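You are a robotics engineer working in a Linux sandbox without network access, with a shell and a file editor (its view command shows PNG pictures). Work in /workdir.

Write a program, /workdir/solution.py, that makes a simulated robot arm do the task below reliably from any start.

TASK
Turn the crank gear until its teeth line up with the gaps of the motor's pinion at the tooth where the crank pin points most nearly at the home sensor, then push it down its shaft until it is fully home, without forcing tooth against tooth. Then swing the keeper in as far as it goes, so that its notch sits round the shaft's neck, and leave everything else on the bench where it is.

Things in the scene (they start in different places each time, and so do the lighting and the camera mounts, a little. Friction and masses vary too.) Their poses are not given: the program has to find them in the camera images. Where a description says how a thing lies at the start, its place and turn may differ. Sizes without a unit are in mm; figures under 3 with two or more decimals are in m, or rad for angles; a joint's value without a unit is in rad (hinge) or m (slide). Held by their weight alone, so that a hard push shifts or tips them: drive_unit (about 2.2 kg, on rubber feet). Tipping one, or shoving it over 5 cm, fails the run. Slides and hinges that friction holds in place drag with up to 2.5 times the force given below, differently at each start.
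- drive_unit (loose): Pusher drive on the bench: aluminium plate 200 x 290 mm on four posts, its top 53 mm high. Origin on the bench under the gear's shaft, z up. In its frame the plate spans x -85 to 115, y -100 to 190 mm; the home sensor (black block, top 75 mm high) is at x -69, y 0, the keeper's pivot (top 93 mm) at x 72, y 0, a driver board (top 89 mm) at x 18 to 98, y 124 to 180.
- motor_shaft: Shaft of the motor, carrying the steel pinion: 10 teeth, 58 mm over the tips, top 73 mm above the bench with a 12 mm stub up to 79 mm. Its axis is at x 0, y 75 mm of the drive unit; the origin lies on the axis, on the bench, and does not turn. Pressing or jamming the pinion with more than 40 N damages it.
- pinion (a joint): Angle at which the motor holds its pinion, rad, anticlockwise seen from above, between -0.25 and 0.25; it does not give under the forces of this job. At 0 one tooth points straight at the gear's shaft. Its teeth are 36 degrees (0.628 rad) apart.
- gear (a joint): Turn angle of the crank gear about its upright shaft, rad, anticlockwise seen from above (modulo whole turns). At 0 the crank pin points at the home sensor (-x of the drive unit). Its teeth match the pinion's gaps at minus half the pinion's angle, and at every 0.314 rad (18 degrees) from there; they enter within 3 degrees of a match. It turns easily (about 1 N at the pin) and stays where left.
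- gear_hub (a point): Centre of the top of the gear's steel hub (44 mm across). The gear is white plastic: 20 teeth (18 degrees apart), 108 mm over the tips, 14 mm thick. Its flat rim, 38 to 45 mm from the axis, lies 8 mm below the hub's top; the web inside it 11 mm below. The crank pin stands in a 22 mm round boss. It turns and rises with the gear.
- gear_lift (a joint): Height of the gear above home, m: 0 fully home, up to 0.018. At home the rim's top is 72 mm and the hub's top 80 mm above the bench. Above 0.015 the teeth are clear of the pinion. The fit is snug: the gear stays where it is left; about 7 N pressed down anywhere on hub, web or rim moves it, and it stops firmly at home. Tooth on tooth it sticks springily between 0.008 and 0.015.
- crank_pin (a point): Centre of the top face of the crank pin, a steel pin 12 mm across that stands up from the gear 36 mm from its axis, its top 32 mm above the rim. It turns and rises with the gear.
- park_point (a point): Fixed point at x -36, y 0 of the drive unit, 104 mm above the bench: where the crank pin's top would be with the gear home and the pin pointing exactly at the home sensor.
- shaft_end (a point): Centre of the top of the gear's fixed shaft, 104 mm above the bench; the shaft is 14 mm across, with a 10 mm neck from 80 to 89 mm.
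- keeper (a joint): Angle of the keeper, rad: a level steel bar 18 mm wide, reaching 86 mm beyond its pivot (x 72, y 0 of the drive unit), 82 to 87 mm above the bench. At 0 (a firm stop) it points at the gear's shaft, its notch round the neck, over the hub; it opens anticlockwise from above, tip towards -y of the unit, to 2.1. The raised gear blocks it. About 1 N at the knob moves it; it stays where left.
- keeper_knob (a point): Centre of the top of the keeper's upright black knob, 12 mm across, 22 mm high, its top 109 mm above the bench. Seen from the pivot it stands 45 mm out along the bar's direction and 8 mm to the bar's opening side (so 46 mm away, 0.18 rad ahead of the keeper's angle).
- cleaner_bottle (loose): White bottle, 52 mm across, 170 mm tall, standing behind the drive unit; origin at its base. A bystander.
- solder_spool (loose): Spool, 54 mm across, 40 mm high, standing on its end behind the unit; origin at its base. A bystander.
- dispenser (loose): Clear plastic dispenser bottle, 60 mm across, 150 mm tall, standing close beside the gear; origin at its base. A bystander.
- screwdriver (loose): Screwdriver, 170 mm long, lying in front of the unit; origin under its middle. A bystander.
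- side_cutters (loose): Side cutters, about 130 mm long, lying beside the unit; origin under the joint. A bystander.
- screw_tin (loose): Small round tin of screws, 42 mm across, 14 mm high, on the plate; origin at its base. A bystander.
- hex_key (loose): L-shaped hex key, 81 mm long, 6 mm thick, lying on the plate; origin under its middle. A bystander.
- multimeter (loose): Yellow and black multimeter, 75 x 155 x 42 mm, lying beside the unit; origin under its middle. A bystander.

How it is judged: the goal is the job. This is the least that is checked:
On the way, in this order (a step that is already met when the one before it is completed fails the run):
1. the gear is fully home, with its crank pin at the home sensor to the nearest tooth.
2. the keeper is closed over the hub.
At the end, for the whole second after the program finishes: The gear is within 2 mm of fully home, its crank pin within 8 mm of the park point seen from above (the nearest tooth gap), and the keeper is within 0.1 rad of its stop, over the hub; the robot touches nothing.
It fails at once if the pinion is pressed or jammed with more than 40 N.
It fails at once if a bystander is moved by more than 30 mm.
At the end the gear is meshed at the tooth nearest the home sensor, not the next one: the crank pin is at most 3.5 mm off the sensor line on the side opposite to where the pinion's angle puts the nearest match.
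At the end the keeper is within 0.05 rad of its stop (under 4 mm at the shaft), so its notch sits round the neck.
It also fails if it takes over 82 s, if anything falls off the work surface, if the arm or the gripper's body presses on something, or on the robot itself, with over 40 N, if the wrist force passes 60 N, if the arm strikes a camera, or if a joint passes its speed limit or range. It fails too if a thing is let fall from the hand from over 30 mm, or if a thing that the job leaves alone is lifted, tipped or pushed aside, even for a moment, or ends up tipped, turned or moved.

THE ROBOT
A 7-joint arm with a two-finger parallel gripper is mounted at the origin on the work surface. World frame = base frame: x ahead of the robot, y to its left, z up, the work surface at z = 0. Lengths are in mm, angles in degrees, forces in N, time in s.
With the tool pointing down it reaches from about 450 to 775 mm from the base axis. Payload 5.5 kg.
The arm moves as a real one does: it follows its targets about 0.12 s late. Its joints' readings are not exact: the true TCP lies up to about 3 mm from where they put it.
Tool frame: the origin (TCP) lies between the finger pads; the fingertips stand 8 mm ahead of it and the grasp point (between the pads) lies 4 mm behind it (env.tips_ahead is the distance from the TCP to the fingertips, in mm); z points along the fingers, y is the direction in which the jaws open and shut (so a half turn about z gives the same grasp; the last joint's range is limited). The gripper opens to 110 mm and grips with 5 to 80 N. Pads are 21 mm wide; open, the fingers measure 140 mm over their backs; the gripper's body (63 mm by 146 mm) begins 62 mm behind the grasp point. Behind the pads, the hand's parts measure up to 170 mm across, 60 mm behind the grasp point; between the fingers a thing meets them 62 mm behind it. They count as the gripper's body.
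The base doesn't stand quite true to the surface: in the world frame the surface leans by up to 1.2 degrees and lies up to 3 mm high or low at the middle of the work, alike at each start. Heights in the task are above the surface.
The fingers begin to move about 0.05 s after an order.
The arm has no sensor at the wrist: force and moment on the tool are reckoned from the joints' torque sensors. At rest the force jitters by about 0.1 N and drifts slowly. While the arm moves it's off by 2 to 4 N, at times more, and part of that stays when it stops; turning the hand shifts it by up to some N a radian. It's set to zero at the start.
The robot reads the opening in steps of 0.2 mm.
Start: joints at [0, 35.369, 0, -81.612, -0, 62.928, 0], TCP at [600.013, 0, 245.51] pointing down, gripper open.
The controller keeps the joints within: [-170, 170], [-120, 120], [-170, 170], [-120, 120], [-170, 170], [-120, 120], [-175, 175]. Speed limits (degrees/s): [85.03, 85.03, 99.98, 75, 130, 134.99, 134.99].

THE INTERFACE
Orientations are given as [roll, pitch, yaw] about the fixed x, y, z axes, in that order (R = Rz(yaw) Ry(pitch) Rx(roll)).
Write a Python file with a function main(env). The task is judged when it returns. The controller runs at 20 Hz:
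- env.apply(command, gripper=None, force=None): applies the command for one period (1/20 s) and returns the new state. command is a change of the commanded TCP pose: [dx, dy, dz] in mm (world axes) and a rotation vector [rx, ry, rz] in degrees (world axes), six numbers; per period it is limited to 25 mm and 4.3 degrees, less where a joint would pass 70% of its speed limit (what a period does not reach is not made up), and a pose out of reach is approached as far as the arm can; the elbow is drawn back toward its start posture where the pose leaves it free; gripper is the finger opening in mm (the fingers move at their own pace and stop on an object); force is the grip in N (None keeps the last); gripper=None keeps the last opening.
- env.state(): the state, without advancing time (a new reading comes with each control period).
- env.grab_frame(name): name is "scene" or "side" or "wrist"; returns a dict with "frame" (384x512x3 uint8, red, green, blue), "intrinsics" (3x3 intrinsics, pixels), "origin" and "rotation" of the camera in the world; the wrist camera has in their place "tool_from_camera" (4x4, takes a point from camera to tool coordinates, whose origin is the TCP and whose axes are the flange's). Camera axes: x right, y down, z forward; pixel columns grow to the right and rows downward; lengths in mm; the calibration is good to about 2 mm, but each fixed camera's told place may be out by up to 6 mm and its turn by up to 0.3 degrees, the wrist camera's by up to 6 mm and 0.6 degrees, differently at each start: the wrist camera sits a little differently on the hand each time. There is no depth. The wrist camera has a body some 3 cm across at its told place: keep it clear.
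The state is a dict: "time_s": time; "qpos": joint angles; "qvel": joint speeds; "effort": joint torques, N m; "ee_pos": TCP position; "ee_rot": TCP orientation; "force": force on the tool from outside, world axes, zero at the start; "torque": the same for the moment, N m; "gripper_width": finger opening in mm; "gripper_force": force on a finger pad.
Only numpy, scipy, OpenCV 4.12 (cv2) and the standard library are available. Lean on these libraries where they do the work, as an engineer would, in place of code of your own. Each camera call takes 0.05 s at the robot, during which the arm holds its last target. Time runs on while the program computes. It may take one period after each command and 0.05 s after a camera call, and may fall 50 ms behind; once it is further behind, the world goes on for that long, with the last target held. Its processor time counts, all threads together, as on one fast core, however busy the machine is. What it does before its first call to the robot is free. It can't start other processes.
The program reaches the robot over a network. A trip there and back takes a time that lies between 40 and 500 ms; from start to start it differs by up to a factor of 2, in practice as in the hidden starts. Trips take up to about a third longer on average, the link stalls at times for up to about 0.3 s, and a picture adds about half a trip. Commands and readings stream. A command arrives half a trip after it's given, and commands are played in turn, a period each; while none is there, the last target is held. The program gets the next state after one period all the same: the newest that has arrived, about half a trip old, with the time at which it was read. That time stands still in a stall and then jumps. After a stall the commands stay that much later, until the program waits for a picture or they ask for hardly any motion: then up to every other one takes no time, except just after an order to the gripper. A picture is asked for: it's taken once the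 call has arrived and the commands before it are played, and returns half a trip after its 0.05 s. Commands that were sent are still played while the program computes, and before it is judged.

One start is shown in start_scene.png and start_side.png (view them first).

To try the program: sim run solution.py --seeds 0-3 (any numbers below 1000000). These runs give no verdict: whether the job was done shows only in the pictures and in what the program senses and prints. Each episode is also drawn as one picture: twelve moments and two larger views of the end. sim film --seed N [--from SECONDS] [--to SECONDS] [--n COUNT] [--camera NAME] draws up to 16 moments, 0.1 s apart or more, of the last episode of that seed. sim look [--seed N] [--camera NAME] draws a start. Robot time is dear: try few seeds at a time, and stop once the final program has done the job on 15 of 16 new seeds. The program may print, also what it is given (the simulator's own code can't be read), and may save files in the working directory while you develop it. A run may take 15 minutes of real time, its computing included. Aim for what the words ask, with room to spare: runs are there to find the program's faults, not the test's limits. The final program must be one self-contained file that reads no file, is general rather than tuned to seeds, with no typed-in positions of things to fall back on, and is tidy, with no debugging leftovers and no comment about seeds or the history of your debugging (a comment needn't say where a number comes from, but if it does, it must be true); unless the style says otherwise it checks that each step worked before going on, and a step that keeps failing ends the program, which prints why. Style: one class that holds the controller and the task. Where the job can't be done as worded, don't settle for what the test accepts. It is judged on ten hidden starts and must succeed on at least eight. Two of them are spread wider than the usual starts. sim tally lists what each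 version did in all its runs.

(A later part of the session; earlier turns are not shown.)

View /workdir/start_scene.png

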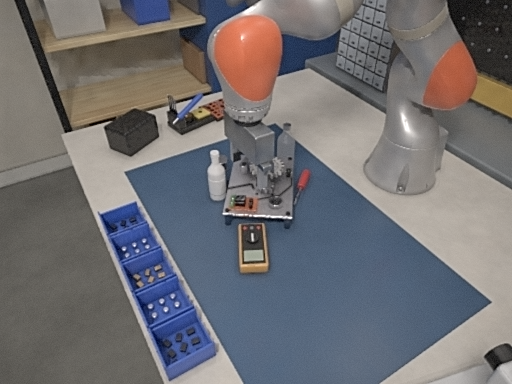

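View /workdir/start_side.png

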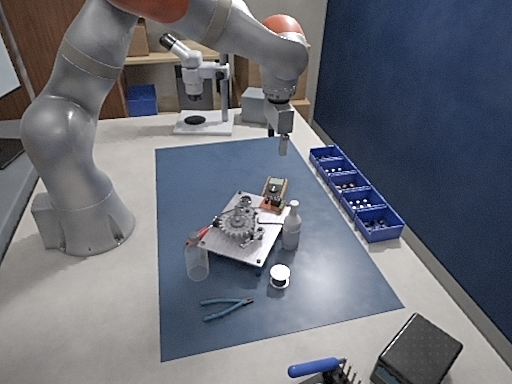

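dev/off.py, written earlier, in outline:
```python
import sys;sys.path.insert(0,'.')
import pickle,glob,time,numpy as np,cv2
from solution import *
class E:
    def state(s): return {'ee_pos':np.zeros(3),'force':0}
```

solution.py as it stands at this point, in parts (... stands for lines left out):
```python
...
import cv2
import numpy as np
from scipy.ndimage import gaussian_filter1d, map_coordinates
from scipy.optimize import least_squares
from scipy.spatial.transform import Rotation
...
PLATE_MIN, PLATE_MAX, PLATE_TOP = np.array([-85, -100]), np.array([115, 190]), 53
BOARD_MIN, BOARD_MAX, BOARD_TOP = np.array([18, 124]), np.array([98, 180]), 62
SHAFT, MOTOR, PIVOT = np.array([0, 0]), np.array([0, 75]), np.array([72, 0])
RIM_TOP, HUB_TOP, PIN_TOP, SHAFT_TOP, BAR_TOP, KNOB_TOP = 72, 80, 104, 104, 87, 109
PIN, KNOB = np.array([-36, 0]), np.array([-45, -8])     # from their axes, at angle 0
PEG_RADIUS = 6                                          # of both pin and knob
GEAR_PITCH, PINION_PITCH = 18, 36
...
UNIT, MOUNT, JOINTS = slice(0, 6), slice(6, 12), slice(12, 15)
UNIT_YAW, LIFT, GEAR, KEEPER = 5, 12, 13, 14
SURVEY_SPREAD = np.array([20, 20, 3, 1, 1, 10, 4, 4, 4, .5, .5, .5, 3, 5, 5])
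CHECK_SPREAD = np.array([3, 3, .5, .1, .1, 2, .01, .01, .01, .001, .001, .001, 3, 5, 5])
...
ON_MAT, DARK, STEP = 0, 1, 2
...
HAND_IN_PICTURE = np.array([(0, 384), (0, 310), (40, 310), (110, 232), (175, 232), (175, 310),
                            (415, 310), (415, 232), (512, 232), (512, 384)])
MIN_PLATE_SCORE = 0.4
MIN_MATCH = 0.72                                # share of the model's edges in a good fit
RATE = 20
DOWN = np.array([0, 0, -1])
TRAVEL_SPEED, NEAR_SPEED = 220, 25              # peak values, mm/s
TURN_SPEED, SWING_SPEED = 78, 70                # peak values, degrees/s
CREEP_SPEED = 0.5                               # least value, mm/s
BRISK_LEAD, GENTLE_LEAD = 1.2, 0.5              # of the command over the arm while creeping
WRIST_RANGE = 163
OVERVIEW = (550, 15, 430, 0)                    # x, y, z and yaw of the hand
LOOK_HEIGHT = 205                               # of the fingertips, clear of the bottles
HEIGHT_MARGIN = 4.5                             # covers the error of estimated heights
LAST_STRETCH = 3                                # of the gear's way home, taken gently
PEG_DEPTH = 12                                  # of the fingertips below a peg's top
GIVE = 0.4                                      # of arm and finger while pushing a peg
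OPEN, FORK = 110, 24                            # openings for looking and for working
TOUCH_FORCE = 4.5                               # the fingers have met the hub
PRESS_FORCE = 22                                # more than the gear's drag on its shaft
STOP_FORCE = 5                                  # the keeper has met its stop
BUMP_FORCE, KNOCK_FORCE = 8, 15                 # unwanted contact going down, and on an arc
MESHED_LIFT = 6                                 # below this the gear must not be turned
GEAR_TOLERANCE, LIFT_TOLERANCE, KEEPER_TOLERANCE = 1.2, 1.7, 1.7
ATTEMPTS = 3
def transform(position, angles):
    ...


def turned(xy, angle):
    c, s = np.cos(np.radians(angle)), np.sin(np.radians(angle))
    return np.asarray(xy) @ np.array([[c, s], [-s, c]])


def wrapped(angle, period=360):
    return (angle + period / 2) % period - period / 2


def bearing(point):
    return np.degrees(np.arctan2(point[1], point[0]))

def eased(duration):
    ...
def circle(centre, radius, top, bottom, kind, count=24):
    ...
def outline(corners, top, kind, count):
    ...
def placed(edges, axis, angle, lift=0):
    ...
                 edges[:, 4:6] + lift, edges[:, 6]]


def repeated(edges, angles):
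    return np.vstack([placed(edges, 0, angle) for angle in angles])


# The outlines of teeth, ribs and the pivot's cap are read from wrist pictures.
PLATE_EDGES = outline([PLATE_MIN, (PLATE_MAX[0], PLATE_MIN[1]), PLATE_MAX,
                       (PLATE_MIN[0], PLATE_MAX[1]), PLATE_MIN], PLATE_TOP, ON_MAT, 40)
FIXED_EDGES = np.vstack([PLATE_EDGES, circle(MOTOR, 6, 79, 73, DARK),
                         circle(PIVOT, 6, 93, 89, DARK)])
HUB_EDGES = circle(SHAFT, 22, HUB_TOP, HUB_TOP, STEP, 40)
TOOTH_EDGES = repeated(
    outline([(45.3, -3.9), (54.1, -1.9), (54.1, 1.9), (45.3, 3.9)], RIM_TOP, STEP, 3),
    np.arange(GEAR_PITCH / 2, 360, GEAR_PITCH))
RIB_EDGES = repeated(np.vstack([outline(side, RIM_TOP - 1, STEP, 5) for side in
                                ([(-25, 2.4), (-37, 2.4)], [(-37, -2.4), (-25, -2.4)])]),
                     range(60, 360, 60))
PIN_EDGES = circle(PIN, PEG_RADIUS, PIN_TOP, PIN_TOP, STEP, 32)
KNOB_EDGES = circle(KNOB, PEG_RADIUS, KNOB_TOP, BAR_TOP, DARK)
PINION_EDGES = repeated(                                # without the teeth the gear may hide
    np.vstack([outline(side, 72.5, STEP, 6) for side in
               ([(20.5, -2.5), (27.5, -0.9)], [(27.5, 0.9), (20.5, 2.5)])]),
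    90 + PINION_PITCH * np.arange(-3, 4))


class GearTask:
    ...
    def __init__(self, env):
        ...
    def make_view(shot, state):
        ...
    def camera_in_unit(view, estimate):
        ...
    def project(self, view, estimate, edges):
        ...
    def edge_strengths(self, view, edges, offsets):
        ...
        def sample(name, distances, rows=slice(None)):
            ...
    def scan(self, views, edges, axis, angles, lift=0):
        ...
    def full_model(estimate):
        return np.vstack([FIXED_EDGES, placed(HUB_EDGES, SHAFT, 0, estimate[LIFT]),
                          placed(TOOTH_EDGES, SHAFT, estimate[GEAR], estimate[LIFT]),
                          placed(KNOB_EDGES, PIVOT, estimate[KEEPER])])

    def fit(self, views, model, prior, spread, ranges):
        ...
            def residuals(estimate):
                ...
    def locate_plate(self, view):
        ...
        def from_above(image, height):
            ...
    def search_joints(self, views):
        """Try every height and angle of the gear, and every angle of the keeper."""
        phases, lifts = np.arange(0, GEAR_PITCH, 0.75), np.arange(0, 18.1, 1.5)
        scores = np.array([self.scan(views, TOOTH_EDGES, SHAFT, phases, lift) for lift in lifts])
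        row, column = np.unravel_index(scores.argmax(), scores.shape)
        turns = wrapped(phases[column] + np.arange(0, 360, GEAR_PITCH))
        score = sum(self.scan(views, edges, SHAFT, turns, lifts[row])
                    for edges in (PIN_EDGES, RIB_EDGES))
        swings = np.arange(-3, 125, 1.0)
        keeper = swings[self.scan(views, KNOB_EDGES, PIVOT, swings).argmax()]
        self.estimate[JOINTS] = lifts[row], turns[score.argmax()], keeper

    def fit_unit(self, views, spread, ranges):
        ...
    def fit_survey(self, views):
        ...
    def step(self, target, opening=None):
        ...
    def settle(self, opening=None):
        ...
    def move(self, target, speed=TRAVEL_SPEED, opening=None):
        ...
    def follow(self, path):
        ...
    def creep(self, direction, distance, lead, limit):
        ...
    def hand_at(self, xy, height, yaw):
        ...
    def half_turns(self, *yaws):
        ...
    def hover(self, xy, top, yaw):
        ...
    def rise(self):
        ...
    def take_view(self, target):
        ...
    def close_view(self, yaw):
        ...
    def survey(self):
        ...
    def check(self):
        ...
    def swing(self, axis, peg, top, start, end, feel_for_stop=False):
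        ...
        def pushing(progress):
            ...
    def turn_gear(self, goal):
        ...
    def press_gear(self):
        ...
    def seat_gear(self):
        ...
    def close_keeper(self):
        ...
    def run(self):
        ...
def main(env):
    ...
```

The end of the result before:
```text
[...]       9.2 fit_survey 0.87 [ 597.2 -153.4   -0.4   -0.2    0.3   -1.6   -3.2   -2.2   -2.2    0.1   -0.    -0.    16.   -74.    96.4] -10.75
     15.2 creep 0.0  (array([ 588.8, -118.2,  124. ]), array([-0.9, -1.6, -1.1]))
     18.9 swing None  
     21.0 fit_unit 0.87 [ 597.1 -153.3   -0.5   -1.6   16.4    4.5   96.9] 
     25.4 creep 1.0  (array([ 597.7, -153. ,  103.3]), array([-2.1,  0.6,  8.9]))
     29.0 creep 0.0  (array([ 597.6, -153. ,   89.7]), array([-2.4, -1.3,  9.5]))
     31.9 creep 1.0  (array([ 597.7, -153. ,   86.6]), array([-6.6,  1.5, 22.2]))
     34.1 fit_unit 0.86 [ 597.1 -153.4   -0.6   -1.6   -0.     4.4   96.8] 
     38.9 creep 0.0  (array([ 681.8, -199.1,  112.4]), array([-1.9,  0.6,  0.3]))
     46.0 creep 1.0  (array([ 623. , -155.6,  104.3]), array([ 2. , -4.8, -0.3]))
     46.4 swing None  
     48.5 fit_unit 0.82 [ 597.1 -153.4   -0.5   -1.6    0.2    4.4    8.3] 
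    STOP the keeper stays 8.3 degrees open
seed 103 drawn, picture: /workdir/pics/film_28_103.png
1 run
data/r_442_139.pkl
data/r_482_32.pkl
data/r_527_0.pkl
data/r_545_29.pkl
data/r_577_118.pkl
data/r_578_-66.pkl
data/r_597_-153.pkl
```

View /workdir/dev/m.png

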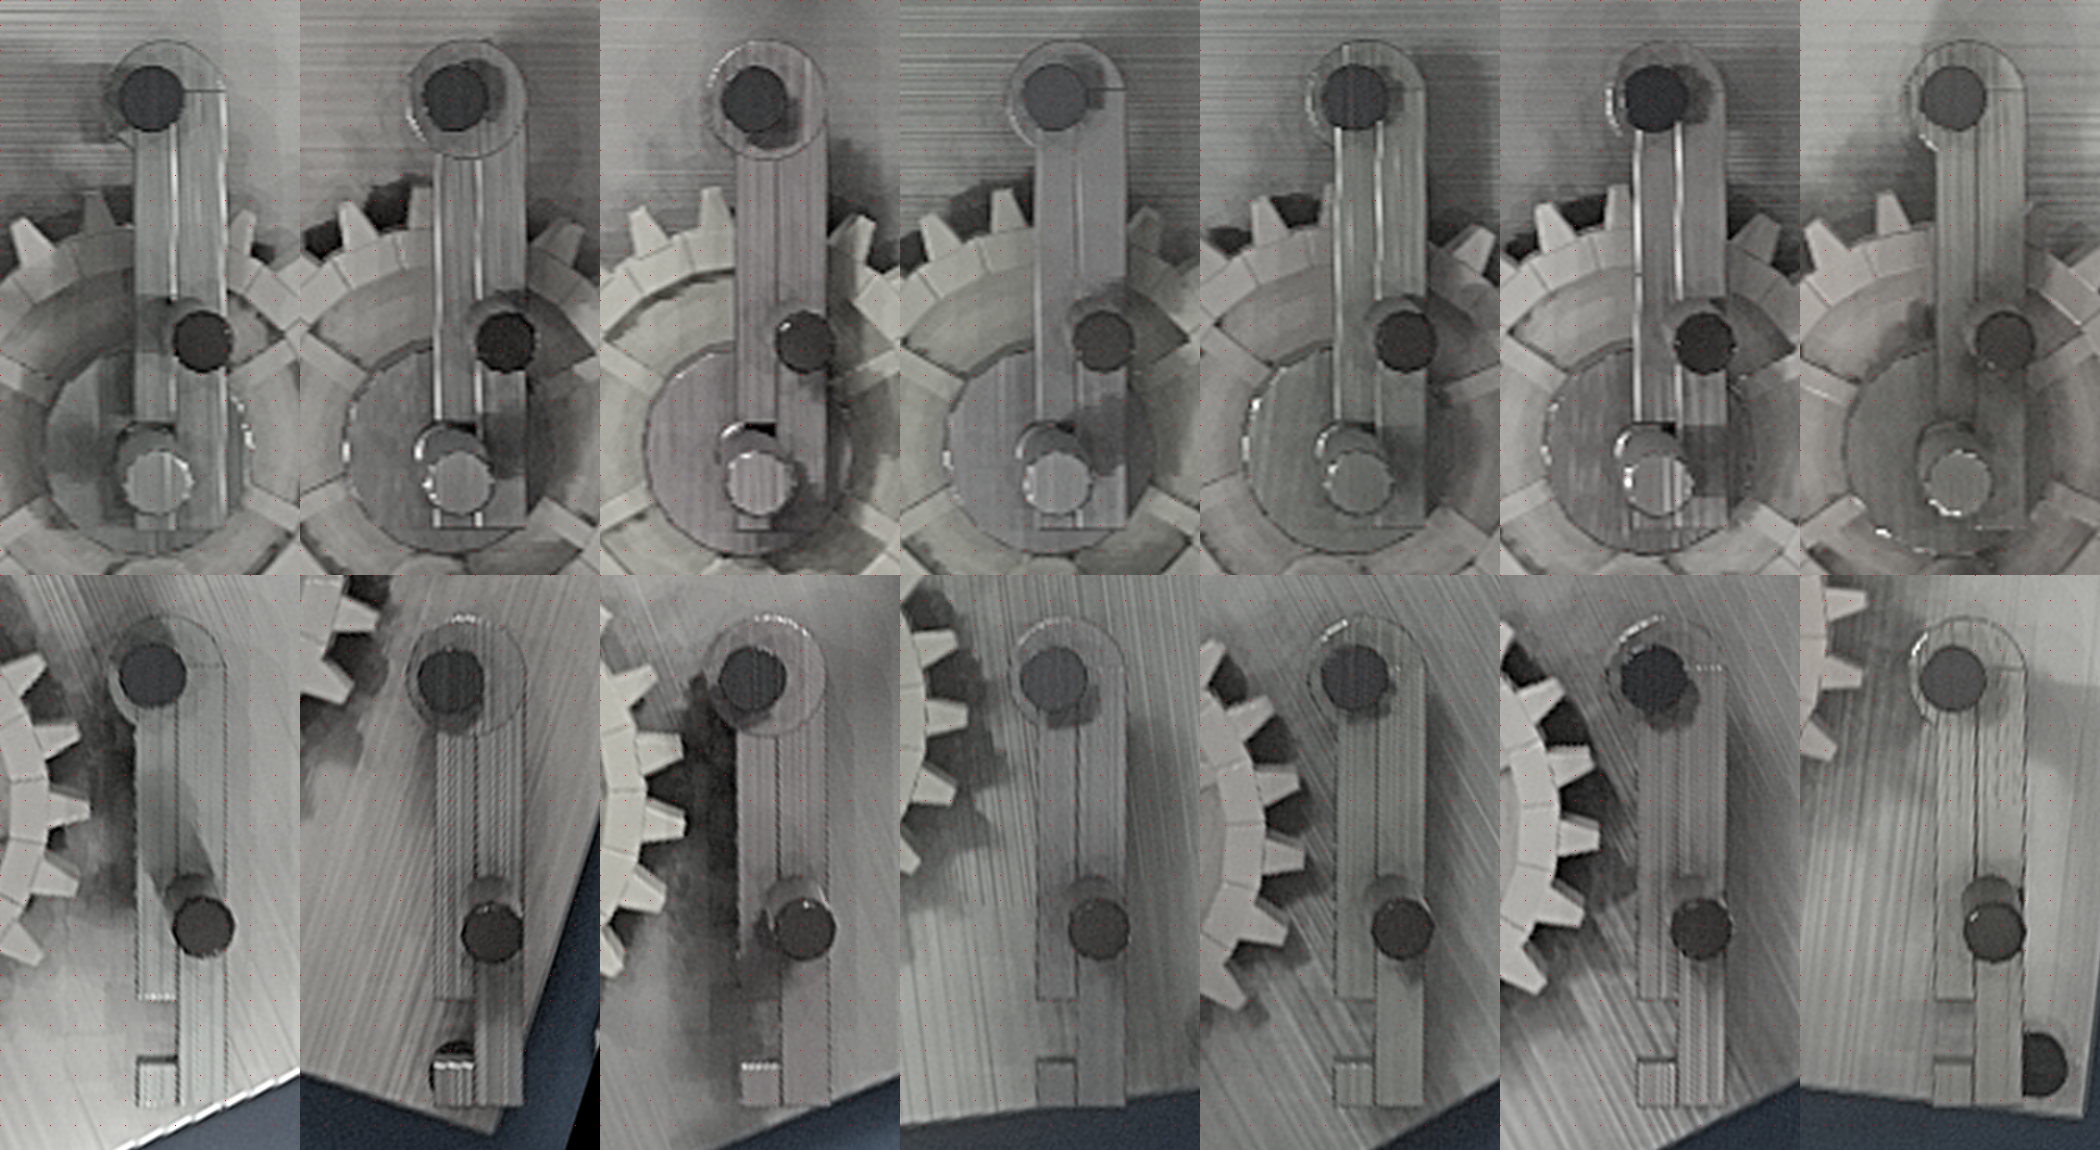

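```bash
cd /workdir; python3 - <<'E'
s=open('solution.py').read()
s=s.replace("KNOB_EDGES = circle(KNOB, PEG_RADIUS, KNOB_TOP, BAR_TOP, DARK)\n","""KEEPER_EDGES = np.vstack([circle(KNOB, PEG_RADIUS, KNOB_TOP, KNOB_TOP, DARK, 40),
                          outline([(-10, 3), (-64, 3)], BAR_TOP, STEP, 20),
                          outline([(-86, -15), (0, -15)], BAR_TOP, STEP, 30)])
""").replace("KNOB_EDGES","KEEPER_EDGES").replace("np.arange(-3, 125, 1.0)","np.arange(-3, 125, 0.5)").replace("circle(PIVOT, 6, 93","circle(PIVOT, 6.5, 93")
s=s.replace("# The outlines of teeth, ribs and the pivot's cap are read from wrist pictures.","# The outlines of teeth, ribs, bar and pivot cap are read from wrist pictures.")
s=s.replace("def wrapped(angle, period=360):\n    return (angle + period / 2) % period - period / 2","def wrapped(angle):\n    return (angle + 180) % 360 - 180")
open('solution.py','w').write(s)
E
cat > dev/off3.py <<'E'
import sys;sys.path.insert(0,'dev')
from off import *
A=np.arange(-3,125,.5)
def one(t,v,e):
    t.estimate=e.copy();sh=t.fit_unit([v],CHECK_SPREAD,(12,));k=t.estimate[KEEPER];kk=t.scan([v],KEEPER_EDGES,PIVOT,A)
    return f"{k:.1f}({kk.max():.2f}/{kk[abs(A-k)>3].max():.2f};{sh:.2f})"
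for fn in sorted(glob.glob('data/r_*')):
    L,R,EV=pickle.load(open(fn,'rb'));t=GearTask(E());e=[x for x in EV if x[0]=='fit_unit'][0][3]
    print(fn,*[one(t,t.make_view(*r),e) for r in R[1:5]+R[-2:]])
for fn in sorted(glob.glob('data/s_*')):
    raw,U=pickle.load(open(fn,'rb'));t=GearTask(E());V=[t.make_view(*r) for r in raw]
    m,x,y,a=t.locate_plate(V[0]);t.estimate[[0,1,5]]=x,y,a;sh=t.fit_survey(V[1:]);e=t.estimate.copy()
    print(fn,round(sh,2),e[12:],t.pinion,*[one(t,v,e) for v in V[1:]])
E
OMP_NUM_THREADS=1 python3 dev/off3.py
```

```text
data/r_442_139.pkl 66.4(0.80/0.33;0.90) 66.6(0.80/0.35;0.91) 66.7(0.73/0.34;0.86) 66.6(0.80/0.26;0.90) 66.7(0.81/0.31;0.91) 0.1(0.87/0.35;0.87)
data/r_482_32.pkl 107.8(0.61/0.21;0.86) 107.8(0.72/0.30;0.87) 108.1(0.51/0.30;0.88) 107.9(0.73/0.26;0.85) 107.9(0.71/0.25;0.84) -0.0(0.83/0.28;0.85)
data/r_527_0.pkl 68.9(0.73/0.32;0.93) 69.0(0.73/0.27;0.87) 68.8(0.63/0.29;0.82) 69.0(0.70/0.28;0.88) 69.0(0.72/0.32;0.88) 0.0(0.70/0.39;0.87)
data/r_545_29.pkl 82.8(0.61/0.22;0.85) 82.4(0.69/0.22;0.88) 82.6(0.63/0.30;0.86) 82.5(0.66/0.21;0.85) 82.4(0.68/0.22;0.85) 0.0(0.74/0.26;0.83)
data/r_577_118.pkl 60.5(0.74/0.26;0.87) 60.5(0.79/0.24;0.88) 60.4(0.66/0.23;0.89) 60.6(0.80/0.32;0.88) 60.5(0.72/0.25;0.89) -0.1(0.82/0.32;0.88)
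data/r_578_-66.pkl 63.1(0.66/0.30;0.92) 63.2(0.80/0.30;0.90) 62.9(0.64/0.35;0.82) 63.2(0.81/0.32;0.88) 63.0(0.73/0.27;0.86) 0.0(0.82/0.23;0.85)
data/r_597_-153.pkl 96.3(0.69/0.29;0.88) 96.5(0.83/0.21;0.90) 96.4(0.65/0.37;0.90) 96.5(0.83/0.25;0.90) 96.4(0.74/0.33;0.89) 0.1(0.56/0.33;0.85)
data/s_448_140.pkl 0.87 [ 17.4  135.3   66.67] -7.75 66.6(0.66/0.36;0.91) 66.7(0.77/0.32;0.87) 66.7(0.67/0.34;0.85)
data/s_456_113.pkl 0.84 [  18.08 -160.54   83.08] -4.5 83.2(0.41/0.23;0.90) 83.0(0.87/0.32;0.83) 83.0(0.75/0.34;0.78)
data/s_472_24.pkl 0.86 [  18.11 -138.16   99.33] 1.25 99.3(0.66/0.28;0.94) 99.3(0.79/0.26;0.85) 99.5(0.68/0.28;0.78)
data/s_502_-150.pkl 0.86 [  17.11 -176.26  106.42] -9.5 106.7(0.35/0.26;0.89) 106.3(0.37/0.22;0.87) 106.5(0.44/0.25;0.85)
data/s_520_-105.pkl 0.87 [ 17.2  -49.24  77.29] -4.0 77.3(0.80/0.26;0.87) 77.5(0.83/0.23;0.84) 77.2(0.75/0.32;0.89)
data/s_606_201.pkl 0.85 [17.31 54.48 60.01] 12.5 59.9(0.65/0.32;0.91) 60.0(0.68/0.25;0.82) 60.2(0.76/0.40;0.86)
```

```bash
cd /workdir; sim run solution.py --seeds 200-207
```

```text
seed 200: ran (50.36 s, 1.92 s of it while the program computed)
  peaks (forces smoothed over 0.04 s; joint_speed as a share of its limit): {'wrist_N': 25.6, 'joint_speed': 0.54}
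  printed:
    Done: pinion at 1.5, gear at -0.7 and keeper at 0.0 degrees, gear 0.1 mm above home.
seed 201: ran (52.93 s, 2.04 s of it while the program computed)
  peaks (forces smoothed over 0.04 s; joint_speed as a share of its limit): {'wrist_N': 23.66, 'joint_speed': 0.52}
  printed:
    Done: pinion at 1.2, gear at -0.7 and keeper at 0.1 degrees, gear 0.4 mm above home.
seed 202: ran (44.72 s, 1.88 s of it while the program computed)
  peaks (forces smoothed over 0.04 s; joint_speed as a share of its limit): {'wrist_N': 24.62, 'joint_speed': 0.51}
  printed:
    Done: pinion at -0.8, gear at -0.7 and keeper at -0.0 degrees, gear -0.5 mm above home.
seed 203: ran (47.98 s, 1.93 s of it while the program computed)
  peaks (forces smoothed over 0.04 s; joint_speed as a share of its limit): {'wrist_N': 24.5, 'joint_speed': 0.52}
  printed:
    Done: pinion at 11.0, gear at -6.6 and keeper at -0.2 degrees, gear 1.1 mm above home.
seed 204: ran (42.48 s, 1.84 s of it while the program computed)
  peaks (forces smoothed over 0.04 s; joint_speed as a share of its limit): {'wrist_N': 23.66, 'joint_speed': 0.54}
  printed:
    Done: pinion at -9.0, gear at 4.1 and keeper at -0.3 degrees, gear -0.4 mm above home.
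seed 205: ran (55.04 s, 2.03 s of it while the program computed)
  peaks (forces smoothed over 0.04 s; joint_speed as a share of its limit): {'wrist_N': 25.2, 'joint_speed': 0.51}
  printed:
    Done: pinion at -11.0, gear at 6.2 and keeper at -0.3 degrees, gear -0.4 mm above home.
seed 206: ran (45.29 s, 1.87 s of it while the program computed)
  peaks (forces smoothed over 0.04 s; joint_speed as a share of its limit): {'wrist_N': 23.01, 'joint_speed': 0.52}
  printed:
    Done: pinion at -11.2, gear at 5.6 and keeper at 0.0 degrees, gear 0.7 mm above home.
seed 207: ran (46.34 s, 1.88 s of it while the program computed)
  peaks (forces smoothed over 0.04 s; joint_speed as a share of its limit): {'wrist_N': 26.84, 'joint_speed': 0.52}
  printed:
    Done: pinion at -1.0, gear at -0.4 and keeper at -0.1 degrees, gear 0.0 mm above home.
seed 200 drawn, picture: /workdir/pics/film_36_200.png
seed 201 drawn, picture: /workdir/pics/film_36_201.png
seed 202 drawn, picture: /workdir/pics/film_36_202.png
seed 203 drawn, picture: /workdir/pics/film_36_203.png
seed 204 drawn, picture: /workdir/pics/film_36_204.png
seed 205 drawn, picture: /workdir/pics/film_36_205.png
seed 206 drawn, picture: /workdir/pics/film_36_206.png
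seed 207 drawn, picture: /workdir/pics/film_36_207.png
8 run
```

```bash
cd /workdir; cat > dev/off4.py <<'E'
import sys;sys.path.insert(0,'dev')
from off import *
for fn in sorted(glob.glob('data/r_*')):
    L,R,EV=pickle.load(open(fn,'rb'));t=GearTask(E());o=[]
    t.estimate[:]=[x for x in EV if x[0]=='fit_unit'][0][3];t.fit_survey([t.make_view(*r) for r in R[1:4]])
    for r in R[4:]:
        t.fit_unit([t.make_view(*r)],CHECK_SPREAD,(12,));o.append(round(float(t.estimate[LIFT]),1))
    print(fn,o)
E
OMP_NUM_THREADS=1 python3 dev/off4.py; sim run solution.py --seeds 208-215; python3 -c "
import cv2,glob,numpy as np
ims=[cv2.imread(glob.glob(f'pics/film_*_{s}.png')[0]) for s in range(200,216)]
w=[i[675:1075,30:600] for i in ims]
cv2.imwrite('dev/m.png',np.vstack([np.hstack(w[k*4:k*4+4]) for k in range(4)]))
p=[np.hstack([cv2.resize(i[40:210,40:240],None,fx=1.4,fy=1.4),cv2.resize(i[490:660,940:1140],None,fx=1.4,fy=1.4)]) for i in ims]
cv2.imwrite('dev/a.png',np.vstack([np.hstack(p[k*4:k*4+4]) for k in range(4)]))"; sim tally
```

View /workdir/dev/m.png

View /workdir/dev/a.png

```text
data/r_442_139.pkl [17.6, 0.2, 0.2]
data/r_482_32.pkl [16.2, 16.2, -0.0, -0.1]
data/r_527_0.pkl [16.8, 16.8, 12.9, 12.9, 12.9, 12.9, -0.3, -0.2]
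data/r_545_29.pkl [17.8, 0.1, 0.3]
data/r_577_118.pkl [17.0, -0.1, -0.0]
data/r_578_-66.pkl [16.3, 16.4, 0.1, -0.0]
data/r_597_-153.pkl [16.6, 0.2, 0.3]
seed 208: ran (53.37 s, 2.12 s of it while the program computed)
  peaks (forces smoothed over 0.04 s; joint_speed as a share of its limit): {'wrist_N': 24.17, 'joint_speed': 0.53}
  printed:
    Done: pinion at 9.2, gear at -4.6 and keeper at -0.1 degrees, gear 0.8 mm above home.
seed 209: ran (44.33 s, 1.86 s of it while the program computed)
  peaks (forces smoothed over 0.04 s; joint_speed as a share of its limit): {'wrist_N': 23.92, 'joint_speed': 0.53}
  printed:
    Done: pinion at 6.8, gear at -3.9 and keeper at -0.0 degrees, gear 0.2 mm above home.
seed 210: ran (46.23 s, 1.92 s of it while the program computed)
  peaks (forces smoothed over 0.04 s; joint_speed as a share of its limit): {'wrist_N': 24.89, 'joint_speed': 0.52}
  printed:
    Done: pinion at 1.8, gear at -0.9 and keeper at -0.3 degrees, gear -0.3 mm above home.
seed 211: ran (53.51 s, 1.98 s of it while the program computed)
  peaks (forces smoothed over 0.04 s; joint_speed as a share of its limit): {'wrist_N': 26.18, 'joint_speed': 0.52}
  printed:
    Done: pinion at 14.5, gear at -6.8 and keeper at 0.0 degrees, gear 0.5 mm above home.
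seed 212: ran (42.36 s, 1.88 s of it while the program computed)
  peaks (forces smoothed over 0.04 s; joint_speed as a share of its limit): {'wrist_N': 26.71, 'joint_speed': 0.52}
  printed:
    Done: pinion at -10.0, gear at 4.1 and keeper at -0.1 degrees, gear 0.1 mm above home.
seed 213: ran (54.89 s, 1.97 s of it while the program computed)
  peaks (forces smoothed over 0.04 s; joint_speed as a share of its limit): {'wrist_N': 25.44, 'joint_speed': 0.54}
  printed:
    Done: pinion at 9.2, gear at -4.4 and keeper at 0.1 degrees, gear 0.4 mm above home.
seed 214: ran (46.02 s, 1.87 s of it while the program computed)
  peaks (forces smoothed over 0.04 s; joint_speed as a share of its limit): {'wrist_N': 25.76, 'joint_speed': 0.52}
  printed:
    Done: pinion at 9.8, gear at -4.9 and keeper at 0.0 degrees, gear 0.3 mm above home.
seed 215: ran (49.53 s, 1.87 s of it while the program computed)
  peaks (forces smoothed over 0.04 s; joint_speed as a share of its limit): {'wrist_N': 25.71, 'joint_speed': 0.52}
  printed:
    Done: pinion at -12.2, gear at 5.5 and keeper at -0.0 degrees, gear -0.4 mm above home.
seed 208 drawn, picture: /workdir/pics/film_44_208.png
seed 209 drawn, picture: /workdir/pics/film_44_209.png
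seed 210 drawn, picture: /workdir/pics/film_44_210.png
seed 211 drawn, picture: /workdir/pics/film_44_211.png
seed 212 drawn, picture: /workdir/pics/film_44_212.png
seed 213 drawn, picture: /workdir/pics/film_44_213.png
seed 214 drawn, picture: /workdir/pics/film_44_214.png
seed 215 drawn, picture: /workdir/pics/film_44_215.png
8 run
version 1, dev/probe0.py: 1 runs, on seeds 0; peak wrist force 0 N, highest fall 0 mm, largest shift of a thing to be left alone 0 mm
version 2, dev/probe1.py: 8 runs, on seeds 4-5,10-15; peak wrist force 2 N, highest fall 0 mm, largest shift of a thing to be left alone 0 mm
version 3, dev/probe2.py: 6 runs, on seeds 10-15; peak wrist force 2 N, highest fall 0 mm, largest shift of a thing to be left alone 0 mm
version 4, dev/run.py: 1 runs, on seeds 0; peak wrist force 28 N, highest fall 0 mm, largest shift of a thing to be left alone 0 mm
version 5, dev/run.py: 3 runs, on seeds 0-2; peak wrist force 27 N, highest fall 0 mm, largest shift of a thing to be left alone 0 mm
version 6, dev/jam.py: 1 runs, on seeds 3; peak wrist force 26 N, highest fall 0 mm, largest shift of a thing to be left alone 0 mm
version 7, dev/jam.py: 1 runs, on seeds 3; peak wrist force 26 N, highest fall 0 mm, largest shift of a thing to be left alone 0 mm
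version 8, dev/run.py: 2 runs, on seeds 12-13; peak wrist force 26 N, highest fall 0 mm, largest shift of a thing to be left alone 0 mm
version 9, solution.py: 4 runs, on seeds 100-103; peak wrist force 28 N, highest fall 0 mm, largest shift of a thing to be left alone 0 mm
version 10, dev/run.py: 1 runs, on seeds 103; peak wrist force 24 N, highest fall 0 mm, largest shift of a thing to be left alone 0 mm
version 11, solution.py as it stands: 16 runs, on seeds 200-215; peak wrist force 27 N, highest fall 0 mm, largest shift of a thing to be left alone 0 mm
```

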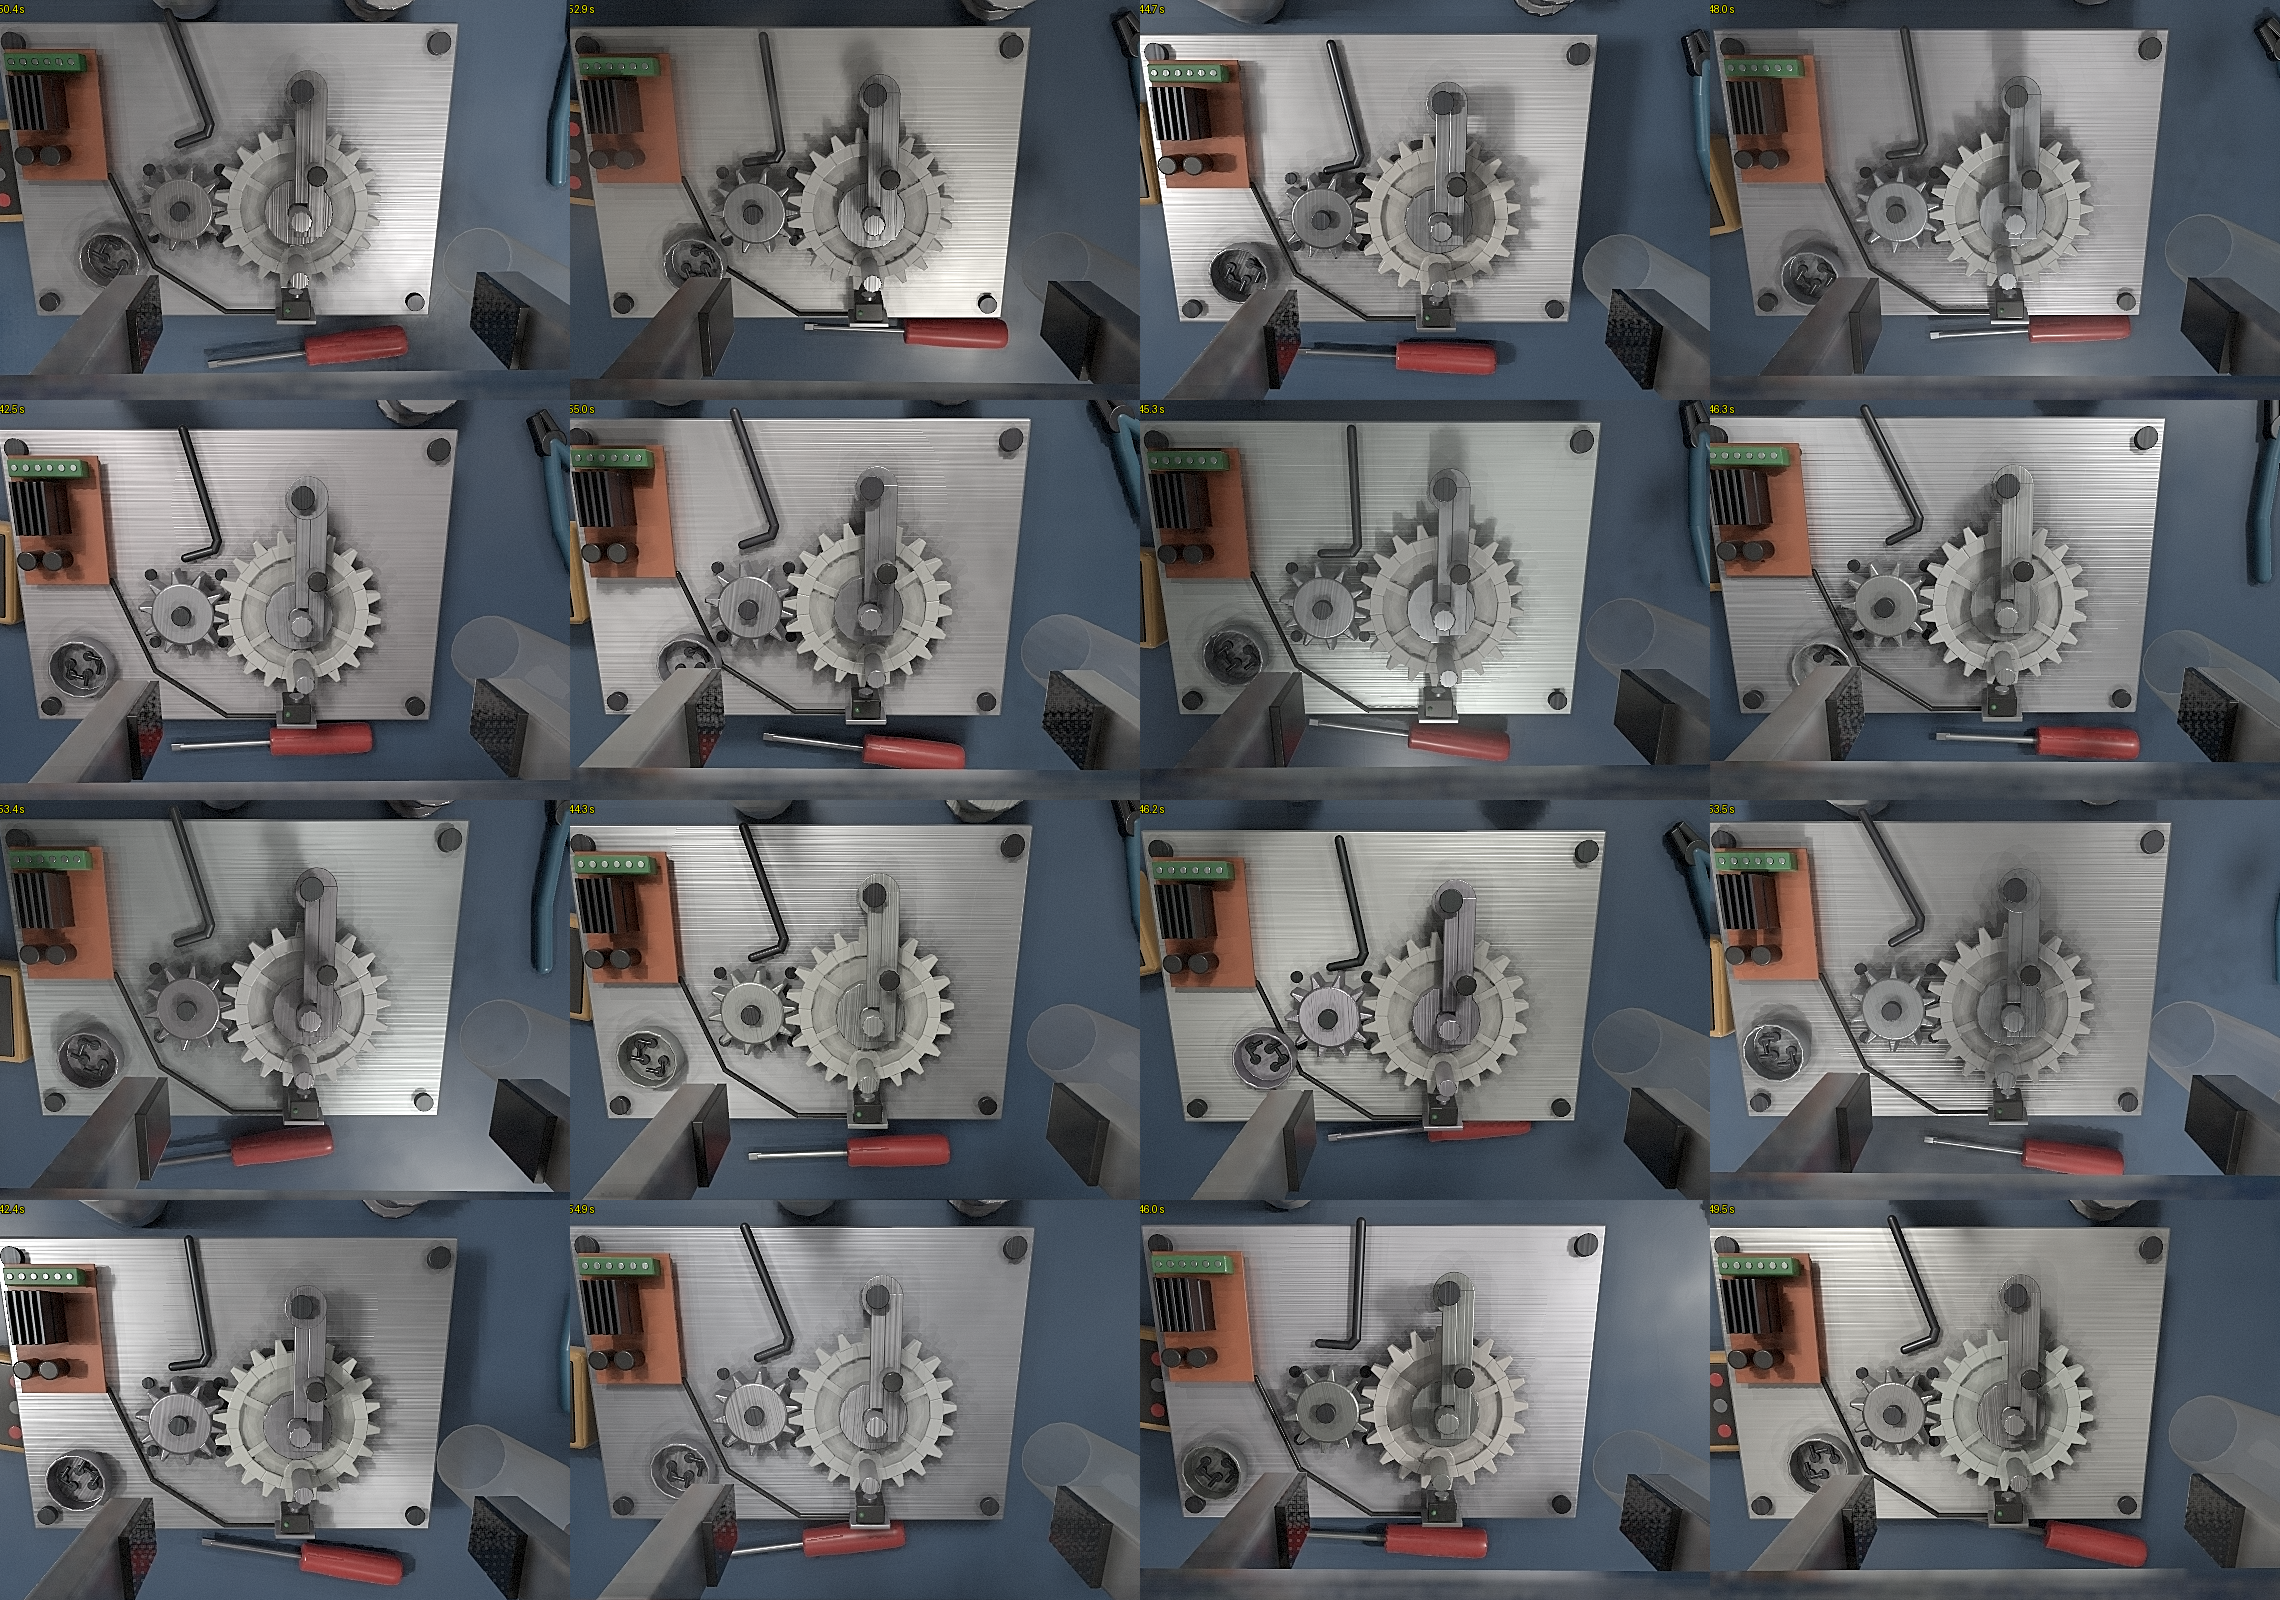

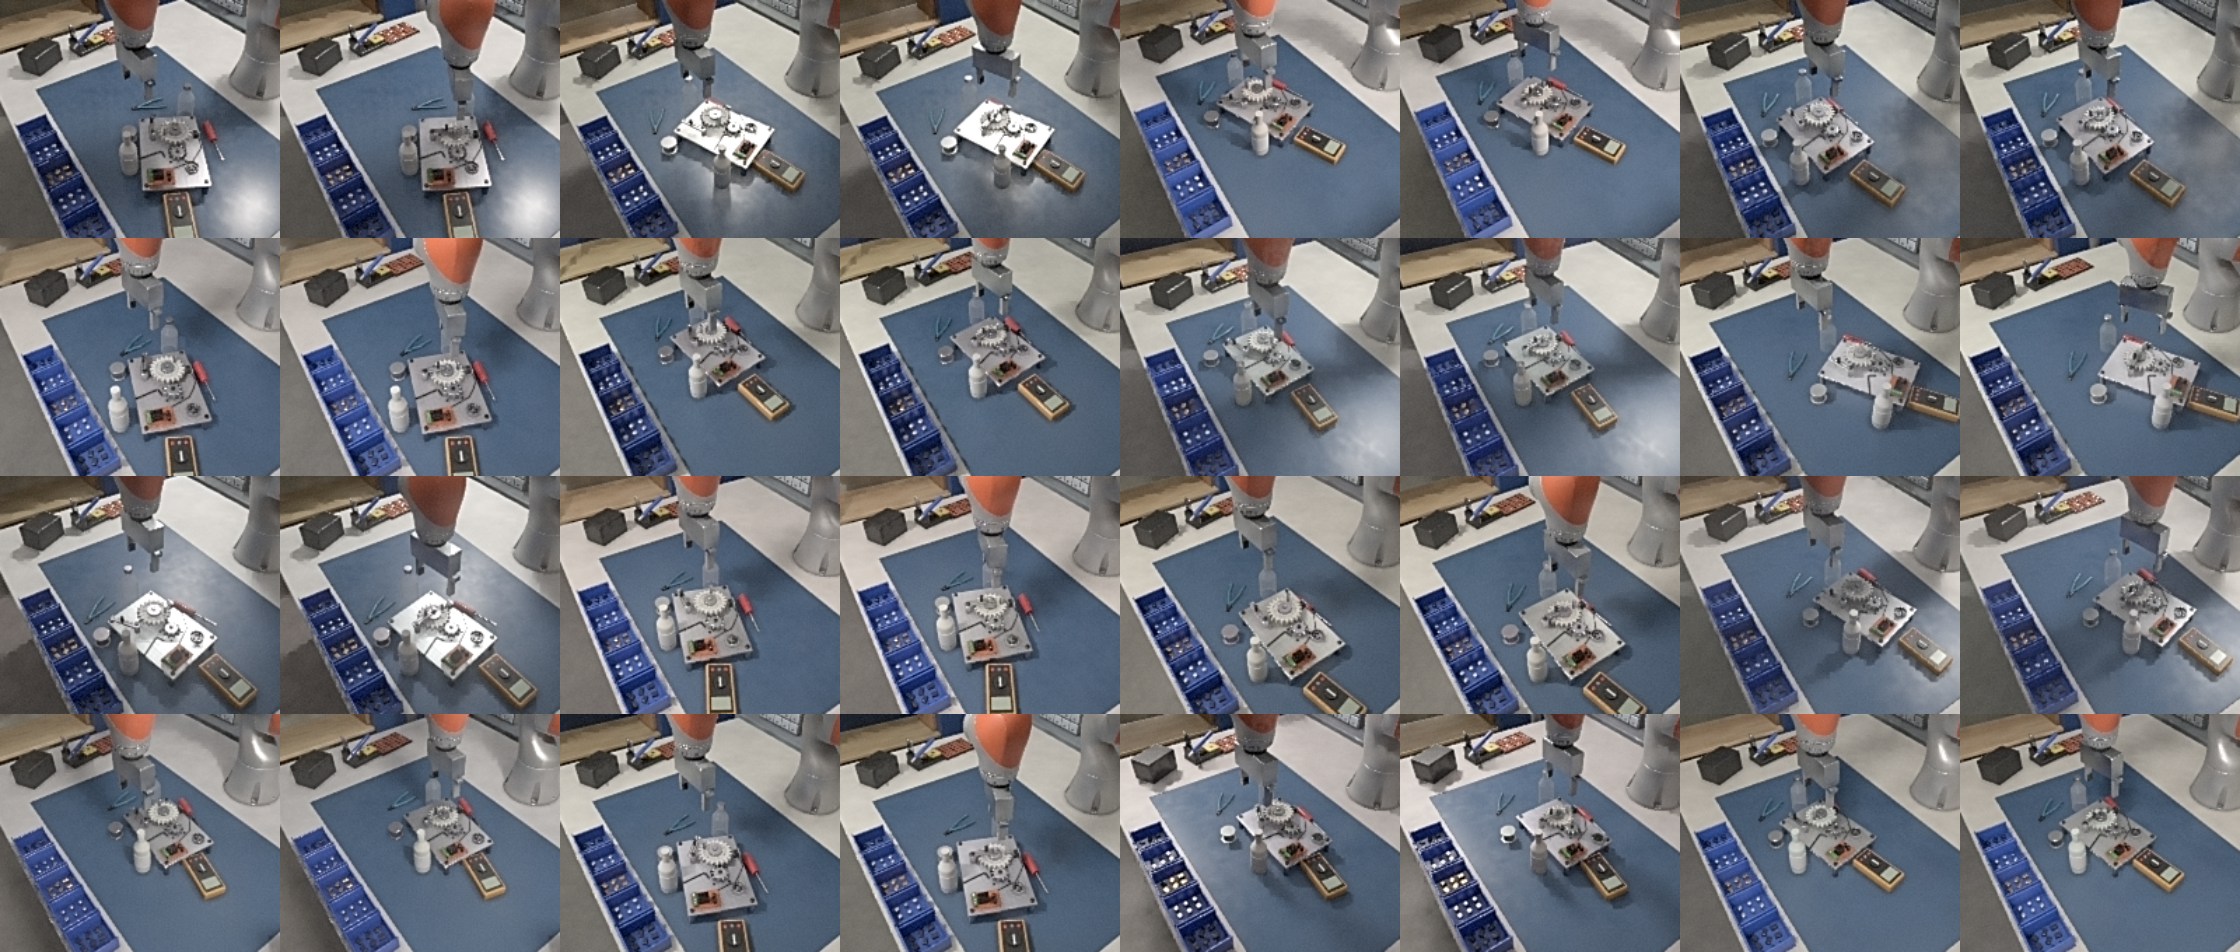

